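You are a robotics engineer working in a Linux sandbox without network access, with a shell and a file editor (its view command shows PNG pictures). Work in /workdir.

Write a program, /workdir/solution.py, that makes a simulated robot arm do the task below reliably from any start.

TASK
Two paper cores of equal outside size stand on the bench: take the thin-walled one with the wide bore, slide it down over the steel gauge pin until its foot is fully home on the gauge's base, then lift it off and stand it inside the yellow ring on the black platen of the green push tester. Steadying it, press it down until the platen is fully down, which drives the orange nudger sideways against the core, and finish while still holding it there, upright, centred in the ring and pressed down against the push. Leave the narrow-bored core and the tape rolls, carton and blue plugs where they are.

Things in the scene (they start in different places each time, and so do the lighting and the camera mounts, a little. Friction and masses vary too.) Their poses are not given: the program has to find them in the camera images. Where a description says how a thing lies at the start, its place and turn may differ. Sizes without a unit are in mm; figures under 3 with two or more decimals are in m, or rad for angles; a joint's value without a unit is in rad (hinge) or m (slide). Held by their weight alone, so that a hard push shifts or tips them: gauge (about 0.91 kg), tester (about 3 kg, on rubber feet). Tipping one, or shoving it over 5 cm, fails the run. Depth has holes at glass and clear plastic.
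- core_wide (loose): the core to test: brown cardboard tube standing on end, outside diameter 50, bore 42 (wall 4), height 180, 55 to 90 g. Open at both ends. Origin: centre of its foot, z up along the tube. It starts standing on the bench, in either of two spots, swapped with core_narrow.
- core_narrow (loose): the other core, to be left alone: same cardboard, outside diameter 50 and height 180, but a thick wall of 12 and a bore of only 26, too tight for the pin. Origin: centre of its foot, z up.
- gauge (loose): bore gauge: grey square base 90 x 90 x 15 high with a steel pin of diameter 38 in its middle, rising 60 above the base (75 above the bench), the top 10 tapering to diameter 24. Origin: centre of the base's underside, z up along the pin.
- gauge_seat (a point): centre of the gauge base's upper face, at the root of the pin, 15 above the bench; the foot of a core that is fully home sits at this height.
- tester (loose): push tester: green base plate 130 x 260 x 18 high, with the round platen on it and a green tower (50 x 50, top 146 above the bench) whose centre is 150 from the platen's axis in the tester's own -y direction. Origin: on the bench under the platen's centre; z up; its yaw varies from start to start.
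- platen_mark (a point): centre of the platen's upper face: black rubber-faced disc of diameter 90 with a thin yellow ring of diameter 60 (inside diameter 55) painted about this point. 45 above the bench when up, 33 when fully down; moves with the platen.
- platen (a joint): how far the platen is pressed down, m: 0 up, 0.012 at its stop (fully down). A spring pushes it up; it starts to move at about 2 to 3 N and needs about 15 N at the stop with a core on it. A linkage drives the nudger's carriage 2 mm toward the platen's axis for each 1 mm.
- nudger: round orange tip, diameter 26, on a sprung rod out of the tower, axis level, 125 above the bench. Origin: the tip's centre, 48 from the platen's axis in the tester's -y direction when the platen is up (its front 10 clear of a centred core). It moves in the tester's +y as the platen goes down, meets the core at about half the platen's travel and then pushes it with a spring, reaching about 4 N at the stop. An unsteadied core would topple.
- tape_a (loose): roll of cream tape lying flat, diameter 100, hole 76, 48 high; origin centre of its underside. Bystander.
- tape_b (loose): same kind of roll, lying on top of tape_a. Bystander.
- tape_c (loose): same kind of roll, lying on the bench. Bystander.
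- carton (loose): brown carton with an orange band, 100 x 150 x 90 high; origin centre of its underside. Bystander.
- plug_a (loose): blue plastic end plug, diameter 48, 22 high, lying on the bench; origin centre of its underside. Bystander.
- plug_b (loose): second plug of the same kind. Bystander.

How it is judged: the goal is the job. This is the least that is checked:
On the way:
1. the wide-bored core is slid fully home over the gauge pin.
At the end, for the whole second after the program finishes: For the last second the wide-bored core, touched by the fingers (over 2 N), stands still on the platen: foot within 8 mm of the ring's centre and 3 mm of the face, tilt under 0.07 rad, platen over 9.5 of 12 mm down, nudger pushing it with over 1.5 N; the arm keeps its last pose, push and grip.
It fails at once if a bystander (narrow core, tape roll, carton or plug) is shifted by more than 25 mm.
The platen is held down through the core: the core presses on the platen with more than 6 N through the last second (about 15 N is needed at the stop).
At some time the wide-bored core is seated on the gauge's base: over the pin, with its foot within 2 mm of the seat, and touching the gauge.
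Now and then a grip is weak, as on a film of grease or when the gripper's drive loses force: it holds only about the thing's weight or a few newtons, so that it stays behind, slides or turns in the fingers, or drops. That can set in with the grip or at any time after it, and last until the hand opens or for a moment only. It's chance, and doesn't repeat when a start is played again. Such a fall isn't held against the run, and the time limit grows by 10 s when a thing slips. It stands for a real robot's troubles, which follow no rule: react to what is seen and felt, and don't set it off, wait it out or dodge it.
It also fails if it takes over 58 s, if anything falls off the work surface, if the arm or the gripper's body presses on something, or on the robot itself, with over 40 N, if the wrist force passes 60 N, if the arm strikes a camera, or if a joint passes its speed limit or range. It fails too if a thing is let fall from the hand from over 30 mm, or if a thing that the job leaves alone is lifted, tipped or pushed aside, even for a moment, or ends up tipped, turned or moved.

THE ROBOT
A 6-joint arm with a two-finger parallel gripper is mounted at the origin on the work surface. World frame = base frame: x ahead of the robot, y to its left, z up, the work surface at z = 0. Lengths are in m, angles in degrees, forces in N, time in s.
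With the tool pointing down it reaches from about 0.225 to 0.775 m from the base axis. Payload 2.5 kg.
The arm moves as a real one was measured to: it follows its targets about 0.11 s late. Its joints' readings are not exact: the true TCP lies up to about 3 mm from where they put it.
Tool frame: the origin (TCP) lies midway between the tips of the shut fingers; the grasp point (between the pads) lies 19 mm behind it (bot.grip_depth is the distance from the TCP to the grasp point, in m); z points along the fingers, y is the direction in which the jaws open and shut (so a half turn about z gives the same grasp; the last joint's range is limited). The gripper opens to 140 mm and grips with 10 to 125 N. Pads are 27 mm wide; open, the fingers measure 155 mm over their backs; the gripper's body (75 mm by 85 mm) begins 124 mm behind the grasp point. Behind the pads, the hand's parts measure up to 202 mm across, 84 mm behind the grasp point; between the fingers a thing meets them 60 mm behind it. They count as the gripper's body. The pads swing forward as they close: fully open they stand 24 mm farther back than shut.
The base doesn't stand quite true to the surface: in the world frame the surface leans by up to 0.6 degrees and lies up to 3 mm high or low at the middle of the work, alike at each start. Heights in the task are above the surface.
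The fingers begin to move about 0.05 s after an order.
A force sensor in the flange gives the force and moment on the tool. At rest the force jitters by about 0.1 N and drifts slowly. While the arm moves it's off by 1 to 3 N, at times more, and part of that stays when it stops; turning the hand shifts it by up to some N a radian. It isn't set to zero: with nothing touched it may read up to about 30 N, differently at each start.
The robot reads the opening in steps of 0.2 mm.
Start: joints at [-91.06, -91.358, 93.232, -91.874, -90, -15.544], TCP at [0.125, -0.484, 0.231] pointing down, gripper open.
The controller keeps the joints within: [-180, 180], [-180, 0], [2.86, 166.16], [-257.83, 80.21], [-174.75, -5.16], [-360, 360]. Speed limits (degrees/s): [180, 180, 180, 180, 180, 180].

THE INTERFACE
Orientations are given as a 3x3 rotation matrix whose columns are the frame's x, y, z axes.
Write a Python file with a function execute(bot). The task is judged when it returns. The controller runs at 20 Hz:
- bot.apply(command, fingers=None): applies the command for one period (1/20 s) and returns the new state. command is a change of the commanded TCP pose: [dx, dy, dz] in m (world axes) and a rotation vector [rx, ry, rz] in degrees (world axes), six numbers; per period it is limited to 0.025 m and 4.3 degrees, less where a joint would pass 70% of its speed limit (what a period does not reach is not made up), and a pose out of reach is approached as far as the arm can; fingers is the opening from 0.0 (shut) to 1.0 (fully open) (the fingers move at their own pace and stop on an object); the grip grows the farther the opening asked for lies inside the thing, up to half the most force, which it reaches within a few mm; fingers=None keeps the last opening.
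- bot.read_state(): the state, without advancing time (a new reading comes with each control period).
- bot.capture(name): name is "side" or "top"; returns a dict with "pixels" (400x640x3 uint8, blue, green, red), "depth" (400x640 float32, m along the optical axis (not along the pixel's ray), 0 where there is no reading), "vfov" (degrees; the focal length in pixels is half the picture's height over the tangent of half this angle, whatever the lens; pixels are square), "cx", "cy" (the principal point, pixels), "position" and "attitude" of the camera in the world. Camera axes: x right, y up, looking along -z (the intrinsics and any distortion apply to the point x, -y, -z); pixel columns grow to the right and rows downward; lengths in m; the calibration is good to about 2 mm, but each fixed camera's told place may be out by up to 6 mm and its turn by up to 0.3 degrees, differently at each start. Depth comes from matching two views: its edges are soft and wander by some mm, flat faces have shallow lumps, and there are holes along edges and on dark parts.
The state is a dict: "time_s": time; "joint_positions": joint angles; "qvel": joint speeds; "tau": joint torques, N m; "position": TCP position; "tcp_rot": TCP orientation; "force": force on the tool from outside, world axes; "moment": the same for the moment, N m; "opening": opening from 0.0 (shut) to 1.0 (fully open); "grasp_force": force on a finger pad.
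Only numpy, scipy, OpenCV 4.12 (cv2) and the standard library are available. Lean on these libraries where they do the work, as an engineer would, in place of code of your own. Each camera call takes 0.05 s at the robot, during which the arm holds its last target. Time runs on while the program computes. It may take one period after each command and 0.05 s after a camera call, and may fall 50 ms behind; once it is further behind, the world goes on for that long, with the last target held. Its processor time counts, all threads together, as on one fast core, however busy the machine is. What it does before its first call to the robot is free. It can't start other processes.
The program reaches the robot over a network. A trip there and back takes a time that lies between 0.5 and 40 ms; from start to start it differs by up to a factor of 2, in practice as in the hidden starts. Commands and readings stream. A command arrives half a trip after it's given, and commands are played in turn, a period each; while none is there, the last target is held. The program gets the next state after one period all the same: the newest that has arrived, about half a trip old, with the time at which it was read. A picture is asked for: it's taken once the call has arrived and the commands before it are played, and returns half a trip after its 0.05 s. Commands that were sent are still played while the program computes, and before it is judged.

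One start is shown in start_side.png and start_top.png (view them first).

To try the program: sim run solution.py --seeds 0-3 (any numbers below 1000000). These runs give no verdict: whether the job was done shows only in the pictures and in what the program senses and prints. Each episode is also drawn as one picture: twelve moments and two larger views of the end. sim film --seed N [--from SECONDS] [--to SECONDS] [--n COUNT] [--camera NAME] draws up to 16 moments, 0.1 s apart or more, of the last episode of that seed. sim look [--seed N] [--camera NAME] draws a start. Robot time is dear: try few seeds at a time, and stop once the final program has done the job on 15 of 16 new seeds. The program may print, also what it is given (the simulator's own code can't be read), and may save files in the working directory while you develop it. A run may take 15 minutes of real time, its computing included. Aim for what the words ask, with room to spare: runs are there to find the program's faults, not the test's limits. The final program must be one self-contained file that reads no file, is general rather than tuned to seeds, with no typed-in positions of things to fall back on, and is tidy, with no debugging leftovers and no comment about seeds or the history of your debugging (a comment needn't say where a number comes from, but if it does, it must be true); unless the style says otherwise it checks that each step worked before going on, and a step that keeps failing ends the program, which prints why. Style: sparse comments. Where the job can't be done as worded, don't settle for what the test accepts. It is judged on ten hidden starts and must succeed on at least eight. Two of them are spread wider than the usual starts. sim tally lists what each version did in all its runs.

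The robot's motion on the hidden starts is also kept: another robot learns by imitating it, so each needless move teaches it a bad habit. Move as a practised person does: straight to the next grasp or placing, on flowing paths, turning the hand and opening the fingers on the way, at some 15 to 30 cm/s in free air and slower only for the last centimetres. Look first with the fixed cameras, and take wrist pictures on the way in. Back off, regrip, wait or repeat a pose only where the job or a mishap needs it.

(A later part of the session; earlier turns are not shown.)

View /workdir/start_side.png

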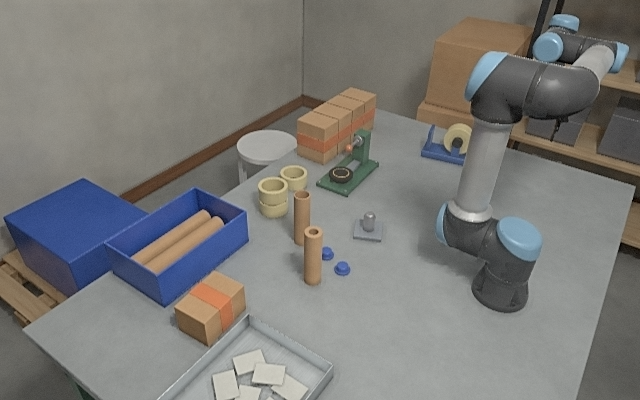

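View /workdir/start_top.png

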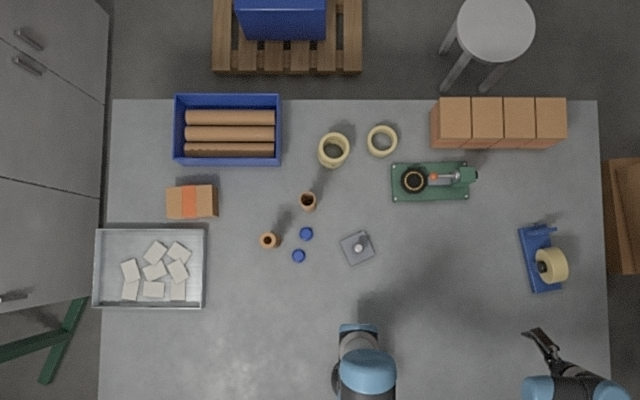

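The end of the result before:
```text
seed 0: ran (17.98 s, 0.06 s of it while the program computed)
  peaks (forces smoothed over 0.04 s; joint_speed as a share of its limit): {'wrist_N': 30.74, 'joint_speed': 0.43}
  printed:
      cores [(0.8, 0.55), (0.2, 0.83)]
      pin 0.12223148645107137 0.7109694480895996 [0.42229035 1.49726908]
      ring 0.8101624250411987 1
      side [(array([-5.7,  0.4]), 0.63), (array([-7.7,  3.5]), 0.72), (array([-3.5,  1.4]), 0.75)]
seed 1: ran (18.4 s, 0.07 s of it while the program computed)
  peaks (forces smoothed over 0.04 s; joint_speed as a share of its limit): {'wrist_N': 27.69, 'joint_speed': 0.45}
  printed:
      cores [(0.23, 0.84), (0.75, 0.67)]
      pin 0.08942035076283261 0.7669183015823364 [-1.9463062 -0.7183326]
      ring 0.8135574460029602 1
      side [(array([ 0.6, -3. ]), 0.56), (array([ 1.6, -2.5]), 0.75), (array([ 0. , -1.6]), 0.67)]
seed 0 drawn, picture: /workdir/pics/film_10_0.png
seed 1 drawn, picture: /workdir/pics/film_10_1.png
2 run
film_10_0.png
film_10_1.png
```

View /workdir/pics/film_10_0.png

```bash
cd /workdir; cat > dev/l.py <<'E'
import pickle,sys,numpy as np,cv2
shots,L,SH=pickle.load(open('dev/run_%s.pkl'%sys.argv[1],'rb'))
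a,b,st=float(sys.argv[2]),float(sys.argv[3]),int(sys.argv[4])
for r in L[(L[:,0]>=a)&(L[:,0]<=b)][::st]:
    print('%.2f  %.1f %.1f %.1f | %.1f %.1f %.1f | F %.1f %.1f %.1f | M %.2f %.2f | gap %.1f %.1f'%(r[0],*r[1:4]*1e3,*(r[4:7]-r[1:4])*1e3,*(r[7:10]-L[0,7:10]),*(r[10:12]-L[0,10:12]),r[13]*1e3,r[14]))
E
python3 dev/l.py 0 3.5 20 1; python3 - <<'E'
import pickle,numpy as np,cv2
rows=[]
for i in(0,1):
    shots,L,SH=pickle.load(open('/workdir/dev/run_%d.pkl'%i,'rb'))
    rows.append(np.hstack([s[1]['pixels'][40:330,230:430] for s in SH]))
cv2.imwrite('/workdir/dev/side.png',cv2.resize(np.vstack(rows),None,fx=2,fy=2,interpolation=cv2.INTER_CUBIC))
E
```

View /workdir/dev/side.png

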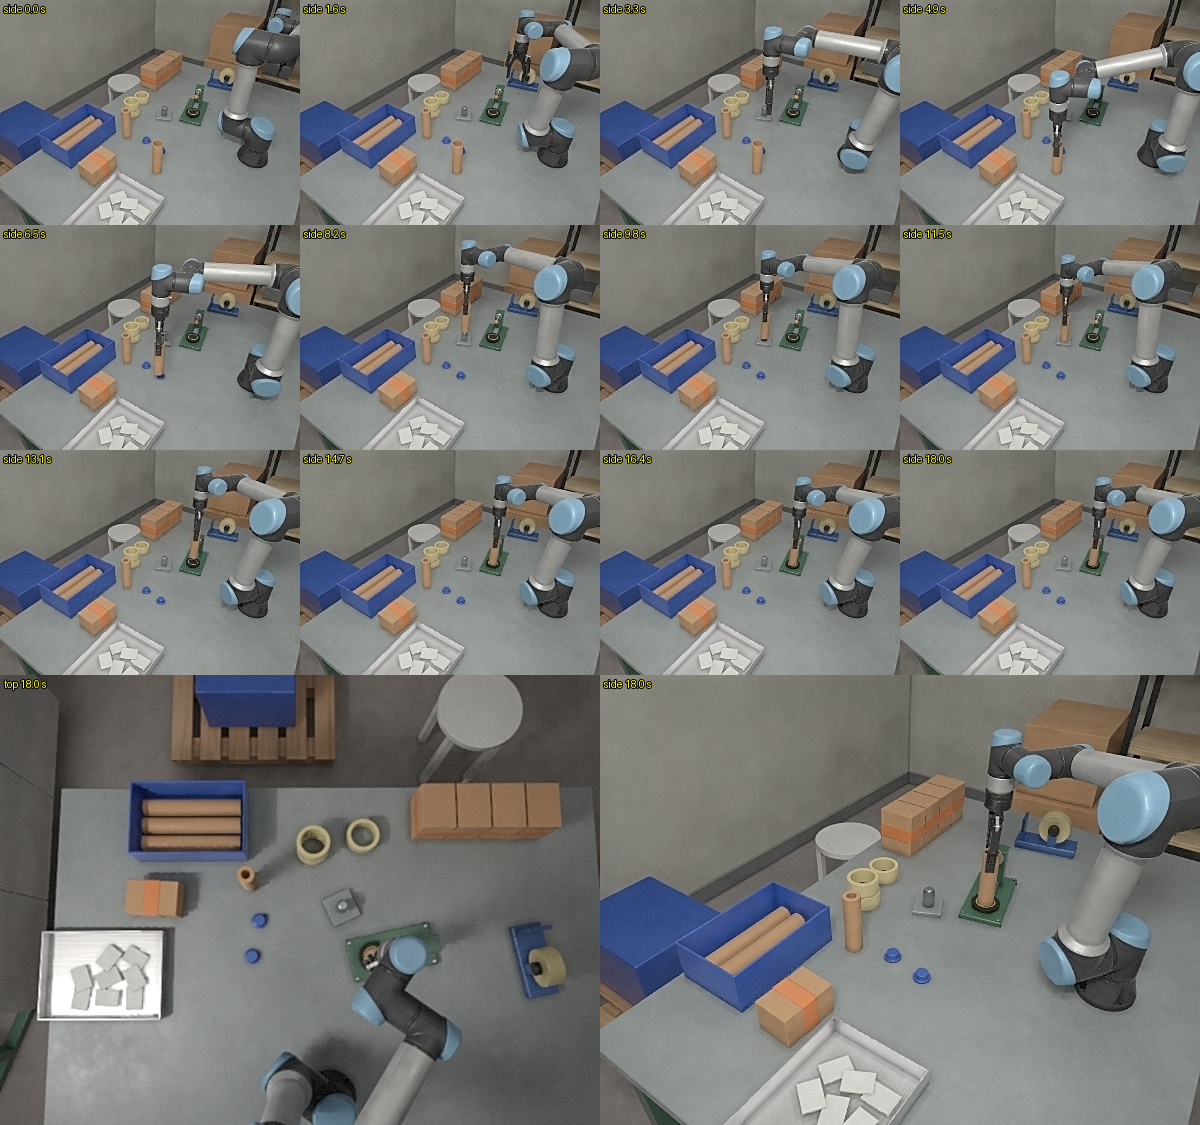

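```text
3.53  386.2 283.2 240.0 | 10.6 -35.0 0.1 | F 8.7 -8.4 -1.4 | M -0.14 -0.42 | gap 90.0 0.0
3.58  382.0 297.6 239.7 | 10.6 -35.0 0.4 | F 8.5 -9.2 -0.1 | M -0.15 -0.44 | gap 90.0 0.0
3.63  378.0 311.3 238.4 | 10.4 -34.3 1.6 | F 7.8 -9.3 -1.3 | M -0.16 -0.44 | gap 90.0 0.0
3.68  374.6 323.1 236.2 | 9.7 -31.8 3.5 | F 8.4 -8.6 0.2 | M -0.10 -0.43 | gap 90.0 0.0
3.73  371.6 333.7 232.8 | 8.9 -28.9 5.8 | F 8.2 -8.0 -0.1 | M -0.04 -0.41 | gap 90.0 0.0
3.78  368.9 342.8 228.3 | 7.9 -25.6 8.4 | F 8.1 -8.9 0.9 | M -0.06 -0.40 | gap 90.0 0.0
3.83  366.7 350.4 222.6 | 6.8 -22.1 11.1 | F 8.1 -8.7 1.0 | M -0.06 -0.39 | gap 90.0 0.0
3.88  365.0 356.3 215.5 | 5.7 -18.3 14.1 | F 8.9 -8.6 0.4 | M -0.04 -0.43 | gap 90.0 0.0
3.93  363.8 360.3 207.6 | 4.4 -14.2 16.7 | F 7.0 -7.5 -0.2 | M -0.02 -0.37 | gap 90.0 0.0
3.98  363.1 362.7 198.1 | 3.2 -10.0 19.8 | F 7.5 -7.7 1.3 | M -0.01 -0.39 | gap 90.0 0.0
4.03  363.0 363.3 188.3 | 1.9 -5.7 22.0 | F 7.3 -7.6 1.1 | M -0.01 -0.40 | gap 90.0 0.0
4.08  363.0 363.3 176.7 | 1.0 -2.5 24.9 | F 8.3 -8.8 0.4 | M -0.04 -0.40 | gap 90.0 0.0
4.13  363.0 363.3 163.9 | 0.6 -0.9 28.0 | F 8.4 -10.0 0.8 | M -0.09 -0.41 | gap 90.0 0.0
4.18  363.0 363.3 153.0 | 0.4 -0.2 28.0 | F 8.1 -9.4 0.1 | M -0.11 -0.42 | gap 90.0 0.0
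4.23  363.0 363.3 144.0 | 0.3 0.0 25.3 | F 8.3 -10.0 -0.0 | M -0.15 -0.43 | gap 90.0 0.0
4.28  363.0 363.3 137.0 | 0.1 0.0 21.3 | F 8.1 -8.8 -1.2 | M -0.15 -0.42 | gap 90.0 0.0
4.33  363.0 363.3 132.0 | -0.0 -0.0 16.8 | F 7.5 -8.8 -1.1 | M -0.13 -0.42 | gap 90.0 0.0
4.38  363.0 363.3 129.4 | -0.1 -0.1 11.6 | F 7.2 -8.8 -1.3 | M -0.15 -0.42 | gap 90.0 0.0
4.43  363.0 363.3 128.0 | -0.2 -0.1 7.3 | F 8.1 -8.2 -1.0 | M -0.14 -0.44 | gap 90.0 0.0
4.48  363.0 363.3 128.0 | -0.2 -0.1 3.5 | F 8.0 -8.4 -0.5 | M -0.15 -0.43 | gap 90.0 0.0
4.53  363.0 363.3 128.0 | -0.2 -0.1 1.4 | F 8.2 -8.8 -0.7 | M -0.16 -0.44 | gap 84.0 0.0
4.58  363.0 363.3 128.0 | -0.1 -0.1 0.5 | F 8.4 -8.9 -0.4 | M -0.16 -0.44 | gap 71.9 0.0
4.63  363.0 363.3 128.0 | -0.1 -0.0 0.2 | F 7.9 -8.7 0.0 | M -0.15 -0.42 | gap 59.3 0.0
4.68  363.0 363.3 128.0 | 0.0 -0.0 0.1 | F 7.7 -10.4 11.0 | M -0.32 -0.21 | gap 48.1 61.6
4.73  363.0 363.3 128.0 | 0.1 0.1 0.3 | F 7.3 -9.2 4.3 | M -0.12 -0.05 | gap 48.0 61.4
4.78  363.0 363.3 128.0 | 0.1 0.2 0.3 | F 7.2 -9.0 4.1 | M -0.13 -0.05 | gap 48.0 61.4
4.83  363.0 363.3 128.0 | 0.1 0.2 0.3 | F 7.1 -9.2 4.4 | M -0.14 -0.05 | gap 48.0 61.4
4.88  363.0 363.3 128.0 | 0.1 0.1 0.3 | F 7.1 -9.0 4.3 | M -0.14 -0.05 | gap 48.0 61.4
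4.93  363.0 363.3 128.0 | 0.1 0.1 0.3 | F 7.3 -8.9 4.3 | M -0.12 -0.05 | gap 48.0 61.4
4.98  363.0 363.3 128.0 | 0.1 0.2 0.3 | F 7.3 -8.9 4.1 | M -0.13 -0.05 | gap 48.0 61.4
5.03  363.0 363.3 128.0 | 0.1 0.1 0.3 | F 7.2 -9.1 4.3 | M -0.14 -0.05 | gap 48.0 61.4
5.08  363.0 363.3 128.0 | 0.1 0.1 0.3 | F 7.3 -9.1 4.4 | M -0.13 -0.05 | gap 48.0 61.4
5.13  363.0 363.3 128.0 | 0.1 0.2 0.3 | F 7.1 -9.2 4.4 | M -0.13 -0.05 | gap 48.0 61.4
5.18  363.0 363.3 128.0 | 0.1 0.2 0.3 | F 7.4 -8.8 4.1 | M -0.14 -0.05 | gap 48.0 61.4
5.23  363.0 363.3 128.0 | 0.1 0.2 0.3 | F 7.3 -9.2 4.6 | M -0.14 -0.05 | gap 48.0 61.4
5.28  363.0 363.3 128.0 | 0.1 0.1 0.3 | F 7.4 -9.1 4.2 | M -0.13 -0.05 | gap 48.0 61.4
5.33  363.0 363.3 128.0 | 0.1 0.1 0.3 | F 7.2 -9.2 4.6 | M -0.13 -0.05 | gap 48.0 61.4
5.38  363.0 363.3 128.0 | 0.1 0.1 0.3 | F 7.5 -9.0 4.5 | M -0.13 -0.05 | gap 48.0 61.4
5.43  363.0 363.3 128.0 | 0.1 0.1 0.3 | F 7.2 -8.9 4.1 | M -0.14 -0.05 | gap 48.0 61.4
5.62  363.0 363.3 129.4 | 0.1 0.1 -1.1 | F 7.2 -8.8 4.3 | M -0.12 -0.06 | gap 48.0 61.4
5.67  363.0 363.3 131.9 | -0.0 0.1 -3.5 | F 8.5 -9.1 -0.7 | M -0.17 -0.45 | gap 48.0 61.8
5.72  363.0 363.3 136.8 | -0.1 -0.1 -7.5 | F 8.8 -9.5 -0.9 | M -0.16 -0.46 | gap 48.0 61.8
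5.78  363.0 363.3 143.7 | -0.2 -0.1 -12.1 | F 8.0 -8.9 -1.7 | M -0.14 -0.43 | gap 48.0 61.8
5.83  363.0 363.3 152.5 | -0.2 -0.1 -16.8 | F 8.2 -9.0 -2.2 | M -0.14 -0.43 | gap 48.0 61.8
5.88  363.0 363.3 163.2 | -0.2 -0.1 -21.6 | F 8.6 -9.4 -2.0 | M -0.14 -0.45 | gap 48.0 61.9
5.92  363.0 363.3 175.5 | -0.1 -0.1 -25.9 | F 8.8 -8.9 -1.7 | M -0.16 -0.44 | gap 48.0 61.9
5.97  363.0 363.3 187.8 | -0.1 -0.1 -28.4 | F 8.3 -8.9 -1.1 | M -0.15 -0.43 | gap 48.0 61.9
6.03  363.4 362.5 199.1 | -0.4 0.8 -28.5 | F 7.8 -8.2 -0.9 | M -0.13 -0.42 | gap 48.0 61.8
6.08  364.6 360.0 208.6 | -1.4 3.2 -26.2 | F 7.8 -7.7 -0.9 | M -0.07 -0.41 | gap 48.0 61.8
6.12  366.9 355.5 216.6 | -3.1 6.9 -23.0 | F 7.8 -8.2 -0.4 | M -0.04 -0.39 | gap 48.0 61.8
6.17  370.0 349.3 222.4 | -5.2 11.0 -18.7 | F 7.4 -8.0 0.8 | M 0.00 -0.37 | gap 48.0 61.8
6.22  374.1 341.2 226.1 | -7.3 15.4 -14.0 | F 6.8 -8.9 -0.3 | M -0.01 -0.34 | gap 48.0 61.8
6.28  378.8 331.7 227.8 | -9.3 19.4 -9.1 | F 7.2 -7.3 0.3 | M 0.02 -0.36 | gap 48.0 61.8
6.33  384.2 320.9 228.0 | -11.1 22.9 -4.6 | F 7.1 -8.1 0.9 | M 0.01 -0.36 | gap 48.0 61.8
6.38  389.8 309.8 228.0 | -12.2 25.2 -2.0 | F 8.5 -7.9 -0.3 | M -0.04 -0.39 | gap 48.0 61.8
6.42  395.3 298.8 228.0 | -12.8 26.3 -0.8 | F 6.9 -8.1 -0.8 | M -0.08 -0.39 | gap 48.0 61.8
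6.47  400.8 287.7 228.0 | -13.1 26.7 -0.3 | F 7.6 -8.0 -0.2 | M -0.11 -0.42 | gap 48.0 61.8
6.53  406.4 276.7 228.0 | -13.2 26.9 -0.1 | F 7.6 -9.6 -1.3 | M -0.15 -0.43 | gap 48.0 61.8
6.58  411.9 265.6 228.0 | -13.2 26.9 -0.1 | F 7.7 -8.5 -0.7 | M -0.13 -0.44 | gap 48.0 61.8
6.62  417.5 254.6 228.0 | -13.2 27.0 -0.0 | F 7.4 -8.7 -0.5 | M -0.15 -0.42 | gap 48.0 61.8
6.67  423.0 243.5 228.0 | -13.2 27.0 -0.0 | F 7.7 -8.5 -0.5 | M -0.13 -0.41 | gap 48.0 61.8
6.72  428.5 232.5 228.0 | -13.2 27.0 0.0 | F 8.7 -8.8 -0.6 | M -0.14 -0.43 | gap 48.0 61.8
6.78  434.1 221.4 228.0 | -13.3 27.0 -0.0 | F 7.7 -8.8 -0.8 | M -0.14 -0.42 | gap 48.0 61.8
6.83  439.6 210.4 228.0 | -13.3 27.0 -0.0 | F 9.1 -8.7 -0.7 | M -0.14 -0.44 | gap 48.0 61.8
6.88  445.1 199.3 228.0 | -13.3 27.0 -0.0 | F 8.3 -8.7 -0.0 | M -0.13 -0.43 | gap 48.0 61.8
6.92  450.7 188.3 228.0 | -13.3 27.0 -0.0 | F 7.5 -8.1 -0.5 | M -0.14 -0.43 | gap 48.0 61.8
6.97  456.2 177.2 228.0 | -13.3 27.0 -0.0 | F 8.0 -8.1 -0.3 | M -0.13 -0.42 | gap 48.0 61.8
7.03  461.8 166.2 228.0 | -13.3 27.0 -0.0 | F 8.3 -9.5 -1.2 | M -0.16 -0.43 | gap 48.0 61.8
7.08  467.3 155.1 228.0 | -13.3 27.0 -0.0 | F 8.3 -8.5 -0.0 | M -0.14 -0.44 | gap 48.0 61.8
7.12  472.8 144.1 228.0 | -13.3 27.0 -0.0 | F 7.6 -8.4 0.4 | M -0.14 -0.42 | gap 48.0 61.8
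7.17  478.4 133.0 228.0 | -13.3 27.0 -0.1 | F 7.7 -7.9 -0.8 | M -0.14 -0.43 | gap 48.0 61.8
7.22  483.9 122.0 228.0 | -13.3 27.0 -0.1 | F 8.2 -8.8 -0.9 | M -0.16 -0.43 | gap 48.0 61.8
7.28  489.5 110.9 228.0 | -13.3 27.0 -0.0 | F 8.4 -9.1 -1.4 | M -0.16 -0.44 | gap 48.0 61.8
7.33  495.0 99.9 228.0 | -13.3 27.1 -0.0 | F 8.5 -8.5 -1.0 | M -0.15 -0.42 | gap 48.0 61.8
7.38  500.5 88.8 228.0 | -13.3 27.1 -0.0 | F 8.8 -8.5 -0.7 | M -0.16 -0.43 | gap 48.0 61.8
7.42  506.1 77.8 228.0 | -13.3 27.1 -0.0 | F 7.5 -8.1 -1.4 | M -0.13 -0.43 | gap 48.0 61.8
7.47  511.6 66.7 228.0 | -13.3 27.1 -0.0 | F 8.2 -8.2 -0.8 | M -0.15 -0.44 | gap 48.0 61.8
7.53  517.2 55.7 228.0 | -13.3 27.1 -0.0 | F 8.5 -8.3 -0.8 | M -0.16 -0.44 | gap 48.0 61.8
7.58  522.7 44.6 228.0 | -13.3 27.1 -0.0 | F 8.5 -8.3 -1.8 | M -0.14 -0.42 | gap 48.0 61.8
7.62  528.2 33.6 228.0 | -13.3 27.1 -0.0 | F 7.8 -8.3 -2.0 | M -0.14 -0.42 | gap 48.0 61.8
7.67  533.8 22.5 228.0 | -13.3 27.1 -0.0 | F 7.0 -8.4 -1.0 | M -0.13 -0.41 | gap 48.0 61.8
7.72  539.3 11.5 228.0 | -13.3 27.1 -0.0 | F 7.4 -8.1 -1.7 | M -0.13 -0.42 | gap 48.0 61.8
7.78  544.8 0.4 228.0 | -13.3 27.1 0.0 | F 7.9 -7.9 -0.8 | M -0.13 -0.43 | gap 48.0 61.8
7.83  550.2 -10.4 228.0 | -13.2 26.8 0.0 | F 7.9 -8.2 -1.1 | M -0.16 -0.41 | gap 48.0 61.8
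7.88  554.8 -19.5 227.4 | -12.3 25.0 0.6 | F 8.3 -8.1 -0.4 | M -0.17 -0.44 | gap 48.0 61.8
7.92  558.5 -26.9 225.9 | -10.7 21.7 1.9 | F 8.2 -8.9 -0.5 | M -0.25 -0.48 | gap 48.0 61.8
7.97  561.1 -32.0 223.4 | -8.5 17.4 3.9 | F 8.1 -9.8 -0.4 | M -0.29 -0.50 | gap 48.0 61.8
8.03  562.4 -34.5 219.9 | -5.8 12.0 6.1 | F 8.7 -9.5 -0.7 | M -0.30 -0.51 | gap 48.0 61.8
8.07  562.5 -34.8 217.4 | -3.1 6.4 6.4 | F 9.2 -9.0 -0.6 | M -0.33 -0.55 | gap 48.0 61.9
8.12  562.5 -34.8 216.0 | -1.4 2.7 5.1 | F 8.2 -9.6 -0.5 | M -0.31 -0.51 | gap 48.0 61.9
8.18  562.5 -34.8 216.0 | -0.6 1.1 2.6 | F 8.2 -9.1 -1.1 | M -0.25 -0.47 | gap 48.0 61.9
8.22  562.5 -34.8 216.0 | -0.4 0.4 0.9 | F 7.8 -9.2 -0.6 | M -0.20 -0.43 | gap 48.0 61.9
8.28  562.5 -34.8 216.0 | -0.2 0.1 0.2 | F 8.0 -8.9 -0.7 | M -0.18 -0.42 | gap 48.0 61.9
8.32  562.5 -34.8 216.0 | -0.1 0.1 0.0 | F 7.6 -9.6 -0.1 | M -0.18 -0.42 | gap 48.0 61.9
8.51  562.5 -34.8 214.0 | -0.0 0.0 1.9 | F 7.6 -8.9 -0.1 | M -0.16 -0.42 | gap 48.0 61.9
8.56  562.5 -34.8 212.0 | 0.0 0.0 3.6 | F 7.8 -8.8 0.7 | M -0.17 -0.41 | gap 48.0 61.9
8.61  562.5 -34.8 210.0 | 0.1 -0.0 4.4 | F 7.8 -9.5 -0.4 | M -0.17 -0.42 | gap 48.0 61.9
8.66  562.5 -34.8 208.0 | -0.0 0.0 4.6 | F 7.7 -9.5 -0.7 | M -0.17 -0.42 | gap 48.0 61.9
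8.71  562.5 -34.8 206.0 | 0.0 0.0 4.7 | F 8.1 -9.2 -0.2 | M -0.15 -0.42 | gap 48.0 61.9
8.76  562.5 -34.8 204.0 | -0.0 0.0 4.8 | F 9.0 -8.5 -0.7 | M -0.15 -0.44 | gap 48.0 61.9
8.81  562.6 -34.7 202.0 | -0.1 -0.1 4.8 | F 8.2 -8.8 -0.7 | M -0.15 -0.43 | gap 48.0 61.9
8.86  562.6 -34.7 200.0 | -0.1 -0.0 4.8 | F 8.1 -8.9 -0.7 | M -0.16 -0.43 | gap 48.0 61.9
8.91  562.6 -34.7 198.0 | -0.1 0.0 4.8 | F 8.2 -9.3 -0.4 | M -0.15 -0.44 | gap 48.0 61.9
8.96  562.6 -34.7 196.0 | -0.0 0.0 4.8 | F 7.9 -9.6 -0.4 | M -0.17 -0.42 | gap 48.0 61.9
9.01  562.6 -34.7 194.0 | -0.0 0.0 4.8 | F 7.6 -9.3 -0.2 | M -0.18 -0.41 | gap 48.0 61.9
9.06  562.6 -34.7 192.0 | -0.0 0.0 4.8 | F 7.2 -9.2 -0.7 | M -0.17 -0.40 | gap 48.0 61.9
9.11  562.6 -34.7 190.0 | -0.0 0.0 4.8 | F 7.7 -9.4 -0.9 | M -0.17 -0.42 | gap 48.0 61.9
9.16  562.6 -34.7 188.0 | -0.0 0.0 4.8 | F 8.7 -8.6 -0.4 | M -0.18 -0.51 | gap 48.0 61.9
9.21  562.6 -34.7 186.0 | 0.0 0.0 4.8 | F 8.0 -9.5 -0.4 | M -0.20 -0.54 | gap 48.0 61.9
9.26  562.6 -34.7 184.0 | 0.0 -0.0 4.8 | F 8.2 -9.1 0.3 | M -0.21 -0.56 | gap 48.0 61.9
9.31  562.6 -34.7 182.0 | 0.0 -0.0 4.8 | F 8.5 -9.5 -0.3 | M -0.22 -0.58 | gap 48.0 61.9
9.36  562.6 -34.7 180.0 | 0.0 -0.0 4.8 | F 9.3 -8.2 -0.7 | M -0.19 -0.63 | gap 48.0 61.9
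9.41  562.8 -34.6 178.0 | -0.1 -0.2 4.8 | F 8.1 -9.0 -0.3 | M -0.22 -0.62 | gap 48.0 61.9
9.46  562.8 -34.6 176.0 | -0.1 -0.1 4.9 | F 8.4 -9.4 -0.3 | M -0.24 -0.60 | gap 48.0 61.9
9.51  562.8 -34.6 174.0 | -0.0 -0.1 4.8 | F 8.9 -9.0 -1.1 | M -0.22 -0.62 | gap 48.0 61.9
9.56  562.8 -34.6 172.0 | 0.0 -0.0 4.8 | F 8.6 -9.0 -0.5 | M -0.22 -0.60 | gap 48.0 61.9
9.61  562.8 -34.6 170.0 | 0.0 -0.0 4.8 | F 8.8 -9.6 0.0 | M -0.25 -0.61 | gap 48.0 61.9
9.66  562.8 -34.6 168.0 | 0.1 -0.0 4.8 | F 8.6 -10.1 -0.2 | M -0.25 -0.63 | gap 48.0 61.9
9.71  562.8 -34.6 166.0 | 0.1 -0.0 4.9 | F 8.5 -9.5 -0.8 | M -0.26 -0.65 | gap 48.0 61.9
9.76  562.8 -34.6 164.0 | 0.1 -0.0 4.9 | F 8.9 -9.6 -0.3 | M -0.25 -0.68 | gap 48.0 61.9
9.81  562.8 -34.6 162.0 | 0.1 -0.0 4.9 | F 8.9 -9.7 0.1 | M -0.27 -0.71 | gap 48.0 61.9
9.86  562.8 -34.6 160.0 | 0.1 -0.0 4.9 | F 8.3 -9.0 -0.1 | M -0.25 -0.71 | gap 48.0 61.9
9.91  562.8 -34.6 158.0 | 0.1 -0.0 4.9 | F 8.6 -9.3 0.3 | M -0.28 -0.74 | gap 48.0 61.9
9.96  562.8 -34.6 156.0 | 0.1 -0.0 4.9 | F 8.6 -10.0 0.0 | M -0.31 -0.75 | gap 48.0 61.9
10.01  562.8 -34.6 154.0 | 0.1 -0.1 4.9 | F 8.2 -9.4 -0.7 | M -0.30 -0.76 | gap 48.0 61.9
10.06  562.8 -34.6 152.0 | 0.1 -0.1 4.9 | F 9.4 -8.2 0.0 | M -0.27 -0.80 | gap 48.0 61.9
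10.11  563.0 -34.4 150.0 | -0.0 -0.2 4.9 | F 8.8 -8.6 0.5 | M -0.29 -0.82 | gap 48.0 61.9
10.16  563.1 -34.3 149.7 | -0.1 -0.2 3.2 | F 9.4 -8.6 -0.2 | M -0.30 -0.83 | gap 48.0 61.9
10.21  563.3 -34.2 149.4 | -0.2 -0.3 1.9 | F 9.0 -9.3 -1.0 | M -0.34 -0.90 | gap 48.0 61.9
10.26  563.3 -34.2 149.1 | -0.1 -0.2 1.2 | F 8.8 -9.6 -0.6 | M -0.35 -0.85 | gap 48.0 61.9
10.31  563.3 -34.2 148.8 | -0.0 -0.1 0.9 | F 9.1 -10.0 -0.6 | M -0.36 -0.76 | gap 48.0 61.9
10.36  563.4 -34.3 148.5 | -0.1 -0.0 0.8 | F 8.9 -10.0 0.0 | M -0.36 -0.71 | gap 48.0 61.9
10.41  563.4 -34.3 148.2 | -0.1 -0.0 0.8 | F 8.5 -9.3 -0.2 | M -0.31 -0.65 | gap 48.0 61.9
10.46  563.4 -34.3 147.9 | -0.0 -0.0 0.7 | F 8.7 -9.2 -0.3 | M -0.27 -0.61 | gap 48.0 61.9
10.51  563.4 -34.3 147.6 | 0.0 -0.0 0.7 | F 8.6 -8.8 -0.3 | M -0.26 -0.58 | gap 48.0 61.9
10.56  563.4 -34.3 147.3 | 0.0 -0.0 0.7 | F 8.2 -8.9 -0.2 | M -0.26 -0.58 | gap 48.0 61.9
10.61  563.4 -34.3 147.0 | 0.0 -0.0 0.7 | F 8.5 -9.3 -0.4 | M -0.27 -0.58 | gap 48.0 61.9
10.66  563.4 -34.3 146.7 | 0.0 -0.0 0.7 | F 9.2 -9.5 -0.2 | M -0.28 -0.58 | gap 48.0 61.9
10.71  563.6 -34.3 146.4 | -0.1 -0.0 0.7 | F 8.6 -9.3 -0.2 | M -0.28 -0.58 | gap 48.0 61.9
10.76  563.6 -34.3 146.1 | -0.1 -0.0 0.7 | F 8.1 -9.4 0.1 | M -0.26 -0.54 | gap 48.0 61.9
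10.81  563.6 -34.3 145.8 | -0.0 -0.0 0.7 | F 8.3 -9.1 0.1 | M -0.25 -0.52 | gap 48.0 61.9
10.86  563.6 -34.3 145.5 | -0.0 -0.0 0.7 | F 8.3 -8.9 0.2 | M -0.24 -0.50 | gap 48.0 61.9
10.91  563.6 -34.3 145.2 | -0.0 -0.0 0.7 | F 8.7 -8.9 -0.1 | M -0.23 -0.50 | gap 48.0 61.9
10.96  563.6 -34.3 144.9 | 0.0 -0.0 0.7 | F 8.4 -8.8 -0.6 | M -0.23 -0.51 | gap 48.0 61.9
11.01  563.6 -34.3 144.6 | 0.0 -0.0 0.7 | F 8.5 -8.9 -0.6 | M -0.24 -0.51 | gap 48.0 61.9
11.06  563.6 -34.3 144.3 | 0.0 -0.0 0.7 | F 8.6 -9.3 -0.5 | M -0.25 -0.51 | gap 48.0 61.9
11.11  563.6 -34.3 144.0 | 0.1 -0.0 0.8 | F 7.6 -8.8 3.3 | M -0.07 -0.30 | gap 48.0 62.2
11.16  563.6 -34.3 143.7 | 0.2 -0.0 1.0 | F 7.0 -8.5 6.4 | M 0.09 -0.03 | gap 48.0 62.4
11.21  563.6 -34.3 143.7 | 0.3 -0.0 0.9 | F 6.8 -8.2 9.3 | M 0.24 0.22 | gap 48.0 62.7
11.26  563.6 -34.3 143.7 | 0.3 -0.0 0.9 | F 6.2 -8.6 11.0 | M 0.32 0.41 | gap 48.0 62.8
11.31  563.6 -34.3 143.7 | 0.4 -0.0 0.9 | F 6.0 -8.2 11.0 | M 0.36 0.46 | gap 48.0 62.8
11.36  563.6 -34.3 143.7 | 0.4 -0.0 0.9 | F 5.9 -8.1 11.2 | M 0.38 0.49 | gap 48.0 62.8
11.41  563.6 -34.3 143.7 | 0.4 -0.0 0.9 | F 6.1 -8.5 11.3 | M 0.37 0.49 | gap 48.0 62.8
11.46  563.6 -34.3 143.7 | 0.4 0.0 0.9 | F 6.4 -8.3 11.5 | M 0.37 0.49 | gap 48.0 62.8
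11.65  563.6 -34.3 145.1 | 0.4 -0.0 -0.5 | F 6.0 -8.0 11.2 | M 0.37 0.49 | gap 48.0 62.8
11.70  563.6 -34.3 147.7 | 0.2 0.0 -2.9 | F 7.0 -8.7 3.5 | M 0.09 0.05 | gap 48.0 62.2
11.75  563.6 -34.3 152.6 | -0.0 0.0 -7.3 | F 8.5 -10.0 -2.1 | M -0.35 -0.59 | gap 48.0 61.9
11.80  563.6 -34.3 159.6 | -0.1 -0.0 -12.1 | F 9.4 -9.2 -2.4 | M -0.40 -0.74 | gap 48.0 61.9
11.85  563.6 -34.3 168.5 | -0.2 -0.0 -17.0 | F 8.6 -10.0 -2.3 | M -0.36 -0.70 | gap 48.0 61.9
11.90  563.6 -34.3 179.4 | -0.2 0.0 -21.8 | F 9.6 -9.5 -2.6 | M -0.26 -0.62 | gap 48.0 61.9
11.95  563.6 -34.3 191.7 | -0.2 0.0 -26.1 | F 9.6 -9.4 -2.7 | M -0.18 -0.49 | gap 48.0 62.0
12.00  563.6 -34.3 203.9 | -0.1 0.0 -28.4 | F 8.4 -9.5 -2.5 | M -0.16 -0.43 | gap 48.0 62.0
12.05  563.6 -34.3 214.3 | 0.0 -0.0 -27.6 | F 7.9 -8.6 -2.0 | M -0.15 -0.42 | gap 48.0 62.0
12.10  563.1 -34.5 222.8 | 0.6 0.2 -24.4 | F 8.1 -9.1 -0.9 | M -0.16 -0.43 | gap 48.0 61.9
12.15  560.8 -36.0 229.0 | 3.0 1.5 -20.0 | F 9.7 -9.0 -0.4 | M -0.13 -0.50 | gap 48.0 61.9
12.20  556.2 -38.9 233.7 | 6.9 4.0 -15.7 | F 9.1 -8.4 1.0 | M -0.06 -0.54 | gap 48.0 62.0
12.25  549.2 -43.2 236.7 | 11.8 7.1 -11.5 | F 9.0 -7.1 0.2 | M -0.03 -0.58 | gap 48.0 62.0
12.30  540.2 -48.9 238.0 | 16.9 10.3 -7.3 | F 9.2 -7.6 -0.4 | M -0.03 -0.61 | gap 48.0 62.0
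12.35  529.8 -55.4 238.0 | 21.3 13.1 -3.7 | F 9.7 -7.5 0.2 | M -0.04 -0.59 | gap 48.0 62.0
12.40  519.2 -62.0 238.0 | 23.9 14.7 -1.6 | F 8.4 -7.8 -1.1 | M -0.06 -0.56 | gap 48.0 62.0
12.45  508.7 -68.6 238.0 | 25.0 15.3 -0.6 | F 7.7 -8.5 0.1 | M -0.11 -0.49 | gap 48.0 62.0
12.50  498.1 -75.2 238.0 | 25.4 15.6 -0.2 | F 8.8 -7.8 -0.7 | M -0.14 -0.48 | gap 48.0 62.0
12.55  487.6 -81.8 238.0 | 25.6 15.7 -0.0 | F 8.5 -8.0 0.1 | M -0.14 -0.45 | gap 48.0 62.0
12.60  477.0 -88.4 238.0 | 25.6 15.7 0.1 | F 8.9 -8.1 -0.2 | M -0.15 -0.44 | gap 48.0 62.0
12.65  466.5 -95.0 238.0 | 25.6 15.7 0.1 | F 8.9 -8.5 -0.5 | M -0.13 -0.45 | gap 48.0 62.0
12.70  456.0 -101.6 238.0 | 25.7 15.7 0.1 | F 8.5 -9.2 -0.7 | M -0.15 -0.44 | gap 48.0 62.0
12.75  445.4 -108.2 237.9 | 25.7 15.7 0.2 | F 7.3 -8.8 0.2 | M -0.14 -0.43 | gap 48.0 62.0
12.80  435.2 -114.6 236.7 | 25.3 15.5 1.5 | F 8.3 -8.2 -0.7 | M -0.15 -0.44 | gap 48.0 62.0
12.85  426.8 -119.8 233.5 | 23.3 14.2 4.4 | F 7.3 -8.9 0.1 | M -0.18 -0.38 | gap 48.0 62.0
12.90  420.4 -123.8 228.4 | 19.8 11.9 8.3 | F 7.4 -9.2 -0.3 | M -0.23 -0.31 | gap 48.0 62.0
12.95  416.4 -126.3 221.6 | 15.2 9.1 12.4 | F 7.4 -10.2 0.6 | M -0.27 -0.29 | gap 48.0 62.0
13.00  414.3 -127.6 212.7 | 10.4 6.0 17.0 | F 7.7 -9.5 0.7 | M -0.25 -0.27 | gap 48.0 61.9
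13.05  414.0 -127.8 203.9 | 5.7 3.1 19.8 | F 7.5 -9.7 0.6 | M -0.26 -0.28 | gap 48.0 61.9
13.10  414.0 -127.8 196.9 | 2.7 1.3 19.0 | F 7.5 -8.7 -1.1 | M -0.24 -0.30 | gap 48.0 62.0
13.15  414.0 -127.8 192.0 | 1.1 0.5 15.9 | F 8.7 -9.2 -1.3 | M -0.19 -0.37 | gap 48.0 62.0
13.20  414.0 -127.8 189.4 | 0.4 0.2 11.3 | F 8.0 -9.2 -1.1 | M -0.20 -0.40 | gap 48.0 62.0
13.25  414.0 -127.8 188.0 | 0.0 0.1 7.2 | F 7.6 -9.0 -2.1 | M -0.17 -0.40 | gap 48.0 62.0
13.30  414.0 -127.8 188.0 | -0.1 0.1 3.5 | F 8.2 -9.6 -2.0 | M -0.18 -0.42 | gap 48.0 62.0
13.35  414.0 -127.8 188.0 | -0.2 0.1 1.4 | F 7.7 -8.9 -0.7 | M -0.16 -0.40 | gap 48.0 62.0
13.40  414.0 -127.8 188.0 | -0.1 0.1 0.5 | F 7.3 -8.7 -0.7 | M -0.16 -0.40 | gap 48.0 62.0
13.45  414.0 -127.8 188.0 | -0.1 0.1 0.1 | F 7.1 -8.3 -0.3 | M -0.15 -0.40 | gap 48.0 62.0
13.63  414.0 -127.8 187.0 | -0.0 0.0 0.9 | F 7.3 -8.4 -0.2 | M -0.15 -0.40 | gap 48.0 62.0
13.68  414.0 -127.8 186.0 | 0.0 0.0 1.7 | F 7.6 -8.3 -0.0 | M -0.15 -0.40 | gap 48.0 62.0
13.73  414.0 -127.8 185.0 | 0.0 0.0 2.1 | F 8.2 -8.4 -0.2 | M -0.15 -0.42 | gap 48.0 62.0
13.78  414.0 -127.8 184.0 | 0.0 0.0 2.3 | F 8.1 -8.2 -0.2 | M -0.15 -0.43 | gap 48.0 62.0
13.83  414.0 -127.8 183.0 | -0.0 0.0 2.3 | F 7.5 -8.9 -0.5 | M -0.16 -0.42 | gap 48.0 62.0
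13.88  414.0 -127.8 182.0 | -0.0 0.0 2.4 | F 7.9 -8.2 -0.4 | M -0.13 -0.41 | gap 48.0 62.0
13.93  414.0 -127.8 181.0 | -0.0 0.0 2.4 | F 7.5 -8.6 -0.2 | M -0.16 -0.41 | gap 48.0 62.0
13.98  414.0 -127.8 180.0 | -0.0 0.0 2.4 | F 7.5 -8.4 0.2 | M -0.14 -0.40 | gap 48.0 62.0
14.03  414.0 -127.8 179.0 | -0.0 0.0 2.4 | F 7.7 -8.1 -0.4 | M -0.13 -0.42 | gap 48.0 62.0
14.08  414.0 -127.8 178.0 | -0.0 0.0 2.4 | F 7.8 -8.5 -0.1 | M -0.15 -0.42 | gap 48.0 62.0
14.13  414.0 -127.8 177.0 | -0.0 0.0 2.4 | F 8.0 -8.5 -0.6 | M -0.15 -0.41 | gap 48.0 62.0
14.18  414.0 -127.8 176.0 | -0.0 0.0 2.4 | F 8.2 -8.9 -0.1 | M -0.17 -0.43 | gap 48.0 62.0
14.23  414.0 -127.8 175.0 | -0.0 0.0 2.4 | F 7.6 -8.9 -0.1 | M -0.15 -0.41 | gap 48.0 62.0
14.28  414.0 -127.8 174.0 | -0.0 0.0 2.4 | F 7.8 -8.8 -0.5 | M -0.16 -0.42 | gap 48.0 62.0
14.33  414.0 -127.8 173.0 | -0.0 0.0 2.4 | F 8.0 -9.0 -0.5 | M -0.16 -0.43 | gap 48.0 62.0
14.38  414.0 -127.8 172.0 | 0.0 0.0 2.5 | F 7.9 -8.9 2.8 | M 0.08 -0.26 | gap 48.0 62.2
14.43  414.0 -127.8 171.0 | 0.1 0.0 2.5 | F 8.0 -9.1 2.5 | M 0.10 -0.22 | gap 48.0 62.2
14.48  414.0 -127.8 170.0 | 0.1 0.0 2.6 | F 7.8 -8.6 3.5 | M 0.12 -0.20 | gap 48.0 62.3
14.53  414.0 -127.8 169.0 | 0.1 0.0 2.6 | F 8.0 -8.5 4.2 | M 0.14 -0.18 | gap 48.0 62.3
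14.58  414.0 -127.8 168.0 | 0.1 -0.0 2.6 | F 7.8 -8.2 3.4 | M 0.17 -0.16 | gap 48.0 62.3
14.63  414.0 -127.8 167.7 | 0.1 0.0 1.9 | F 7.7 -8.9 3.8 | M 0.18 -0.15 | gap 48.0 62.3
14.68  414.0 -127.8 167.4 | 0.2 0.0 1.5 | F 7.3 -6.8 7.7 | M 0.57 0.04 | gap 48.0 62.7
14.73  414.0 -127.8 167.1 | 0.2 0.0 1.3 | F 7.3 -7.0 8.6 | M 0.64 0.13 | gap 48.0 62.7
14.78  414.0 -127.8 166.8 | 0.2 0.0 1.3 | F 7.1 -6.7 9.2 | M 0.69 0.17 | gap 48.0 62.7
14.83  414.0 -127.8 166.5 | 0.3 0.0 1.3 | F 6.8 -6.9 9.5 | M 0.73 0.20 | gap 48.0 62.8
14.88  414.0 -127.8 166.2 | 0.3 0.0 1.3 | F 7.0 -7.0 9.8 | M 0.76 0.23 | gap 48.0 62.8
14.93  414.0 -127.8 165.9 | 0.3 0.0 1.3 | F 7.2 -6.7 10.2 | M 0.81 0.26 | gap 48.0 62.8
14.98  414.0 -127.8 165.6 | 0.3 0.0 1.3 | F 6.7 -6.4 10.6 | M 0.84 0.29 | gap 48.0 62.8
15.03  414.0 -127.8 165.3 | 0.3 0.0 1.3 | F 6.9 -6.6 11.2 | M 0.87 0.32 | gap 48.0 62.9
15.08  414.0 -127.8 165.0 | 0.3 0.0 1.3 | F 6.4 -6.0 11.7 | M 0.90 0.34 | gap 48.0 62.9
15.13  414.0 -127.8 164.7 | 0.3 0.0 1.4 | F 6.3 -6.2 12.2 | M 0.93 0.38 | gap 48.0 62.9
15.18  414.0 -127.8 164.4 | 0.3 0.0 1.4 | F 6.2 -6.1 12.5 | M 0.95 0.41 | gap 48.0 63.0
15.23  414.0 -127.8 164.1 | 0.3 0.0 1.4 | F 6.6 -6.8 12.8 | M 0.99 0.42 | gap 48.0 63.0
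15.28  414.0 -127.8 163.8 | 0.3 0.0 1.4 | F 6.6 -6.2 13.2 | M 1.02 0.44 | gap 48.0 63.0
15.33  414.0 -127.8 163.5 | 0.3 0.0 1.4 | F 6.5 -6.0 13.5 | M 1.06 0.47 | gap 48.0 63.0
15.38  414.0 -127.8 163.2 | 0.4 0.0 1.5 | F 6.0 -6.4 13.6 | M 1.08 0.50 | gap 48.0 63.1
15.43  414.0 -127.8 162.9 | 0.4 0.0 1.5 | F 6.2 -6.1 13.9 | M 1.12 0.52 | gap 48.0 63.1
15.48  414.0 -127.8 162.6 | 0.4 0.0 1.5 | F 5.5 -5.8 14.6 | M 1.15 0.56 | gap 48.0 63.1
15.53  414.0 -127.8 162.3 | 0.4 0.0 1.5 | F 5.9 -6.0 14.6 | M 1.19 0.59 | gap 48.0 63.2
15.58  414.0 -127.8 162.0 | 0.4 0.0 1.5 | F 6.3 -6.0 14.9 | M 1.22 0.59 | gap 48.0 63.2
15.63  414.0 -127.8 161.7 | 0.4 0.0 1.5 | F 6.6 -5.7 15.2 | M 1.26 0.61 | gap 48.0 63.2
15.68  414.0 -127.8 161.4 | 0.4 0.0 1.6 | F 7.0 -5.3 15.7 | M 1.30 0.63 | gap 48.0 63.2
15.73  414.0 -127.8 161.1 | 0.4 0.0 1.6 | F 6.6 -5.1 17.7 | M 1.36 0.70 | gap 48.0 63.5
15.78  414.0 -127.8 160.8 | 0.5 -0.0 1.8 | F 5.8 -4.2 22.5 | M 1.77 1.14 | gap 48.0 63.7
15.83  414.0 -127.8 160.8 | 0.6 -0.0 1.7 | F 4.4 -3.4 26.8 | M 2.12 1.51 | gap 48.0 64.0
15.88  414.0 -127.8 160.8 | 0.6 -0.0 1.6 | F 4.0 -3.1 28.8 | M 2.34 1.75 | gap 48.0 64.1
15.93  414.0 -127.8 160.8 | 0.7 -0.0 1.6 | F 3.8 -2.6 29.7 | M 2.42 1.83 | gap 48.0 64.2
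15.98  414.0 -127.8 160.8 | 0.7 -0.0 1.6 | F 3.6 -2.5 29.5 | M 2.44 1.86 | gap 48.0 64.2
16.03  414.0 -127.8 160.8 | 0.7 -0.0 1.6 | F 3.5 -2.8 29.8 | M 2.45 1.87 | gap 48.0 64.2
16.08  414.0 -127.8 160.8 | 0.7 -0.0 1.6 | F 3.4 -3.0 29.6 | M 2.46 1.88 | gap 48.0 64.2
16.13  414.0 -127.8 160.8 | 0.7 -0.0 1.6 | F 3.3 -2.7 29.8 | M 2.46 1.88 | gap 48.0 64.2
16.18  414.0 -127.8 160.8 | 0.7 -0.0 1.6 | F 3.3 -2.8 29.7 | M 2.46 1.88 | gap 48.0 64.2
16.23  414.0 -127.8 160.8 | 0.7 -0.0 1.6 | F 3.5 -2.5 29.6 | M 2.46 1.88 | gap 48.0 64.2
16.28  414.0 -127.8 160.8 | 0.7 -0.0 1.6 | F 3.1 -2.5 29.4 | M 2.46 1.88 | gap 48.0 64.2
16.33  414.0 -127.8 160.8 | 0.7 -0.0 1.6 | F 3.3 -2.7 29.8 | M 2.46 1.88 | gap 48.0 64.2
16.38  414.0 -127.8 160.8 | 0.7 -0.0 1.6 | F 3.4 -2.6 29.9 | M 2.45 1.88 | gap 48.0 64.2
16.43  414.0 -127.8 160.8 | 0.7 -0.0 1.6 | F 3.3 -3.0 29.9 | M 2.45 1.88 | gap 48.0 64.2
16.48  414.0 -127.8 160.8 | 0.7 -0.0 1.6 | F 3.6 -2.9 29.7 | M 2.47 1.89 | gap 48.0 64.2
16.53  414.0 -127.8 160.8 | 0.7 -0.0 1.6 | F 3.1 -2.7 29.9 | M 2.46 1.87 | gap 48.0 64.2
```

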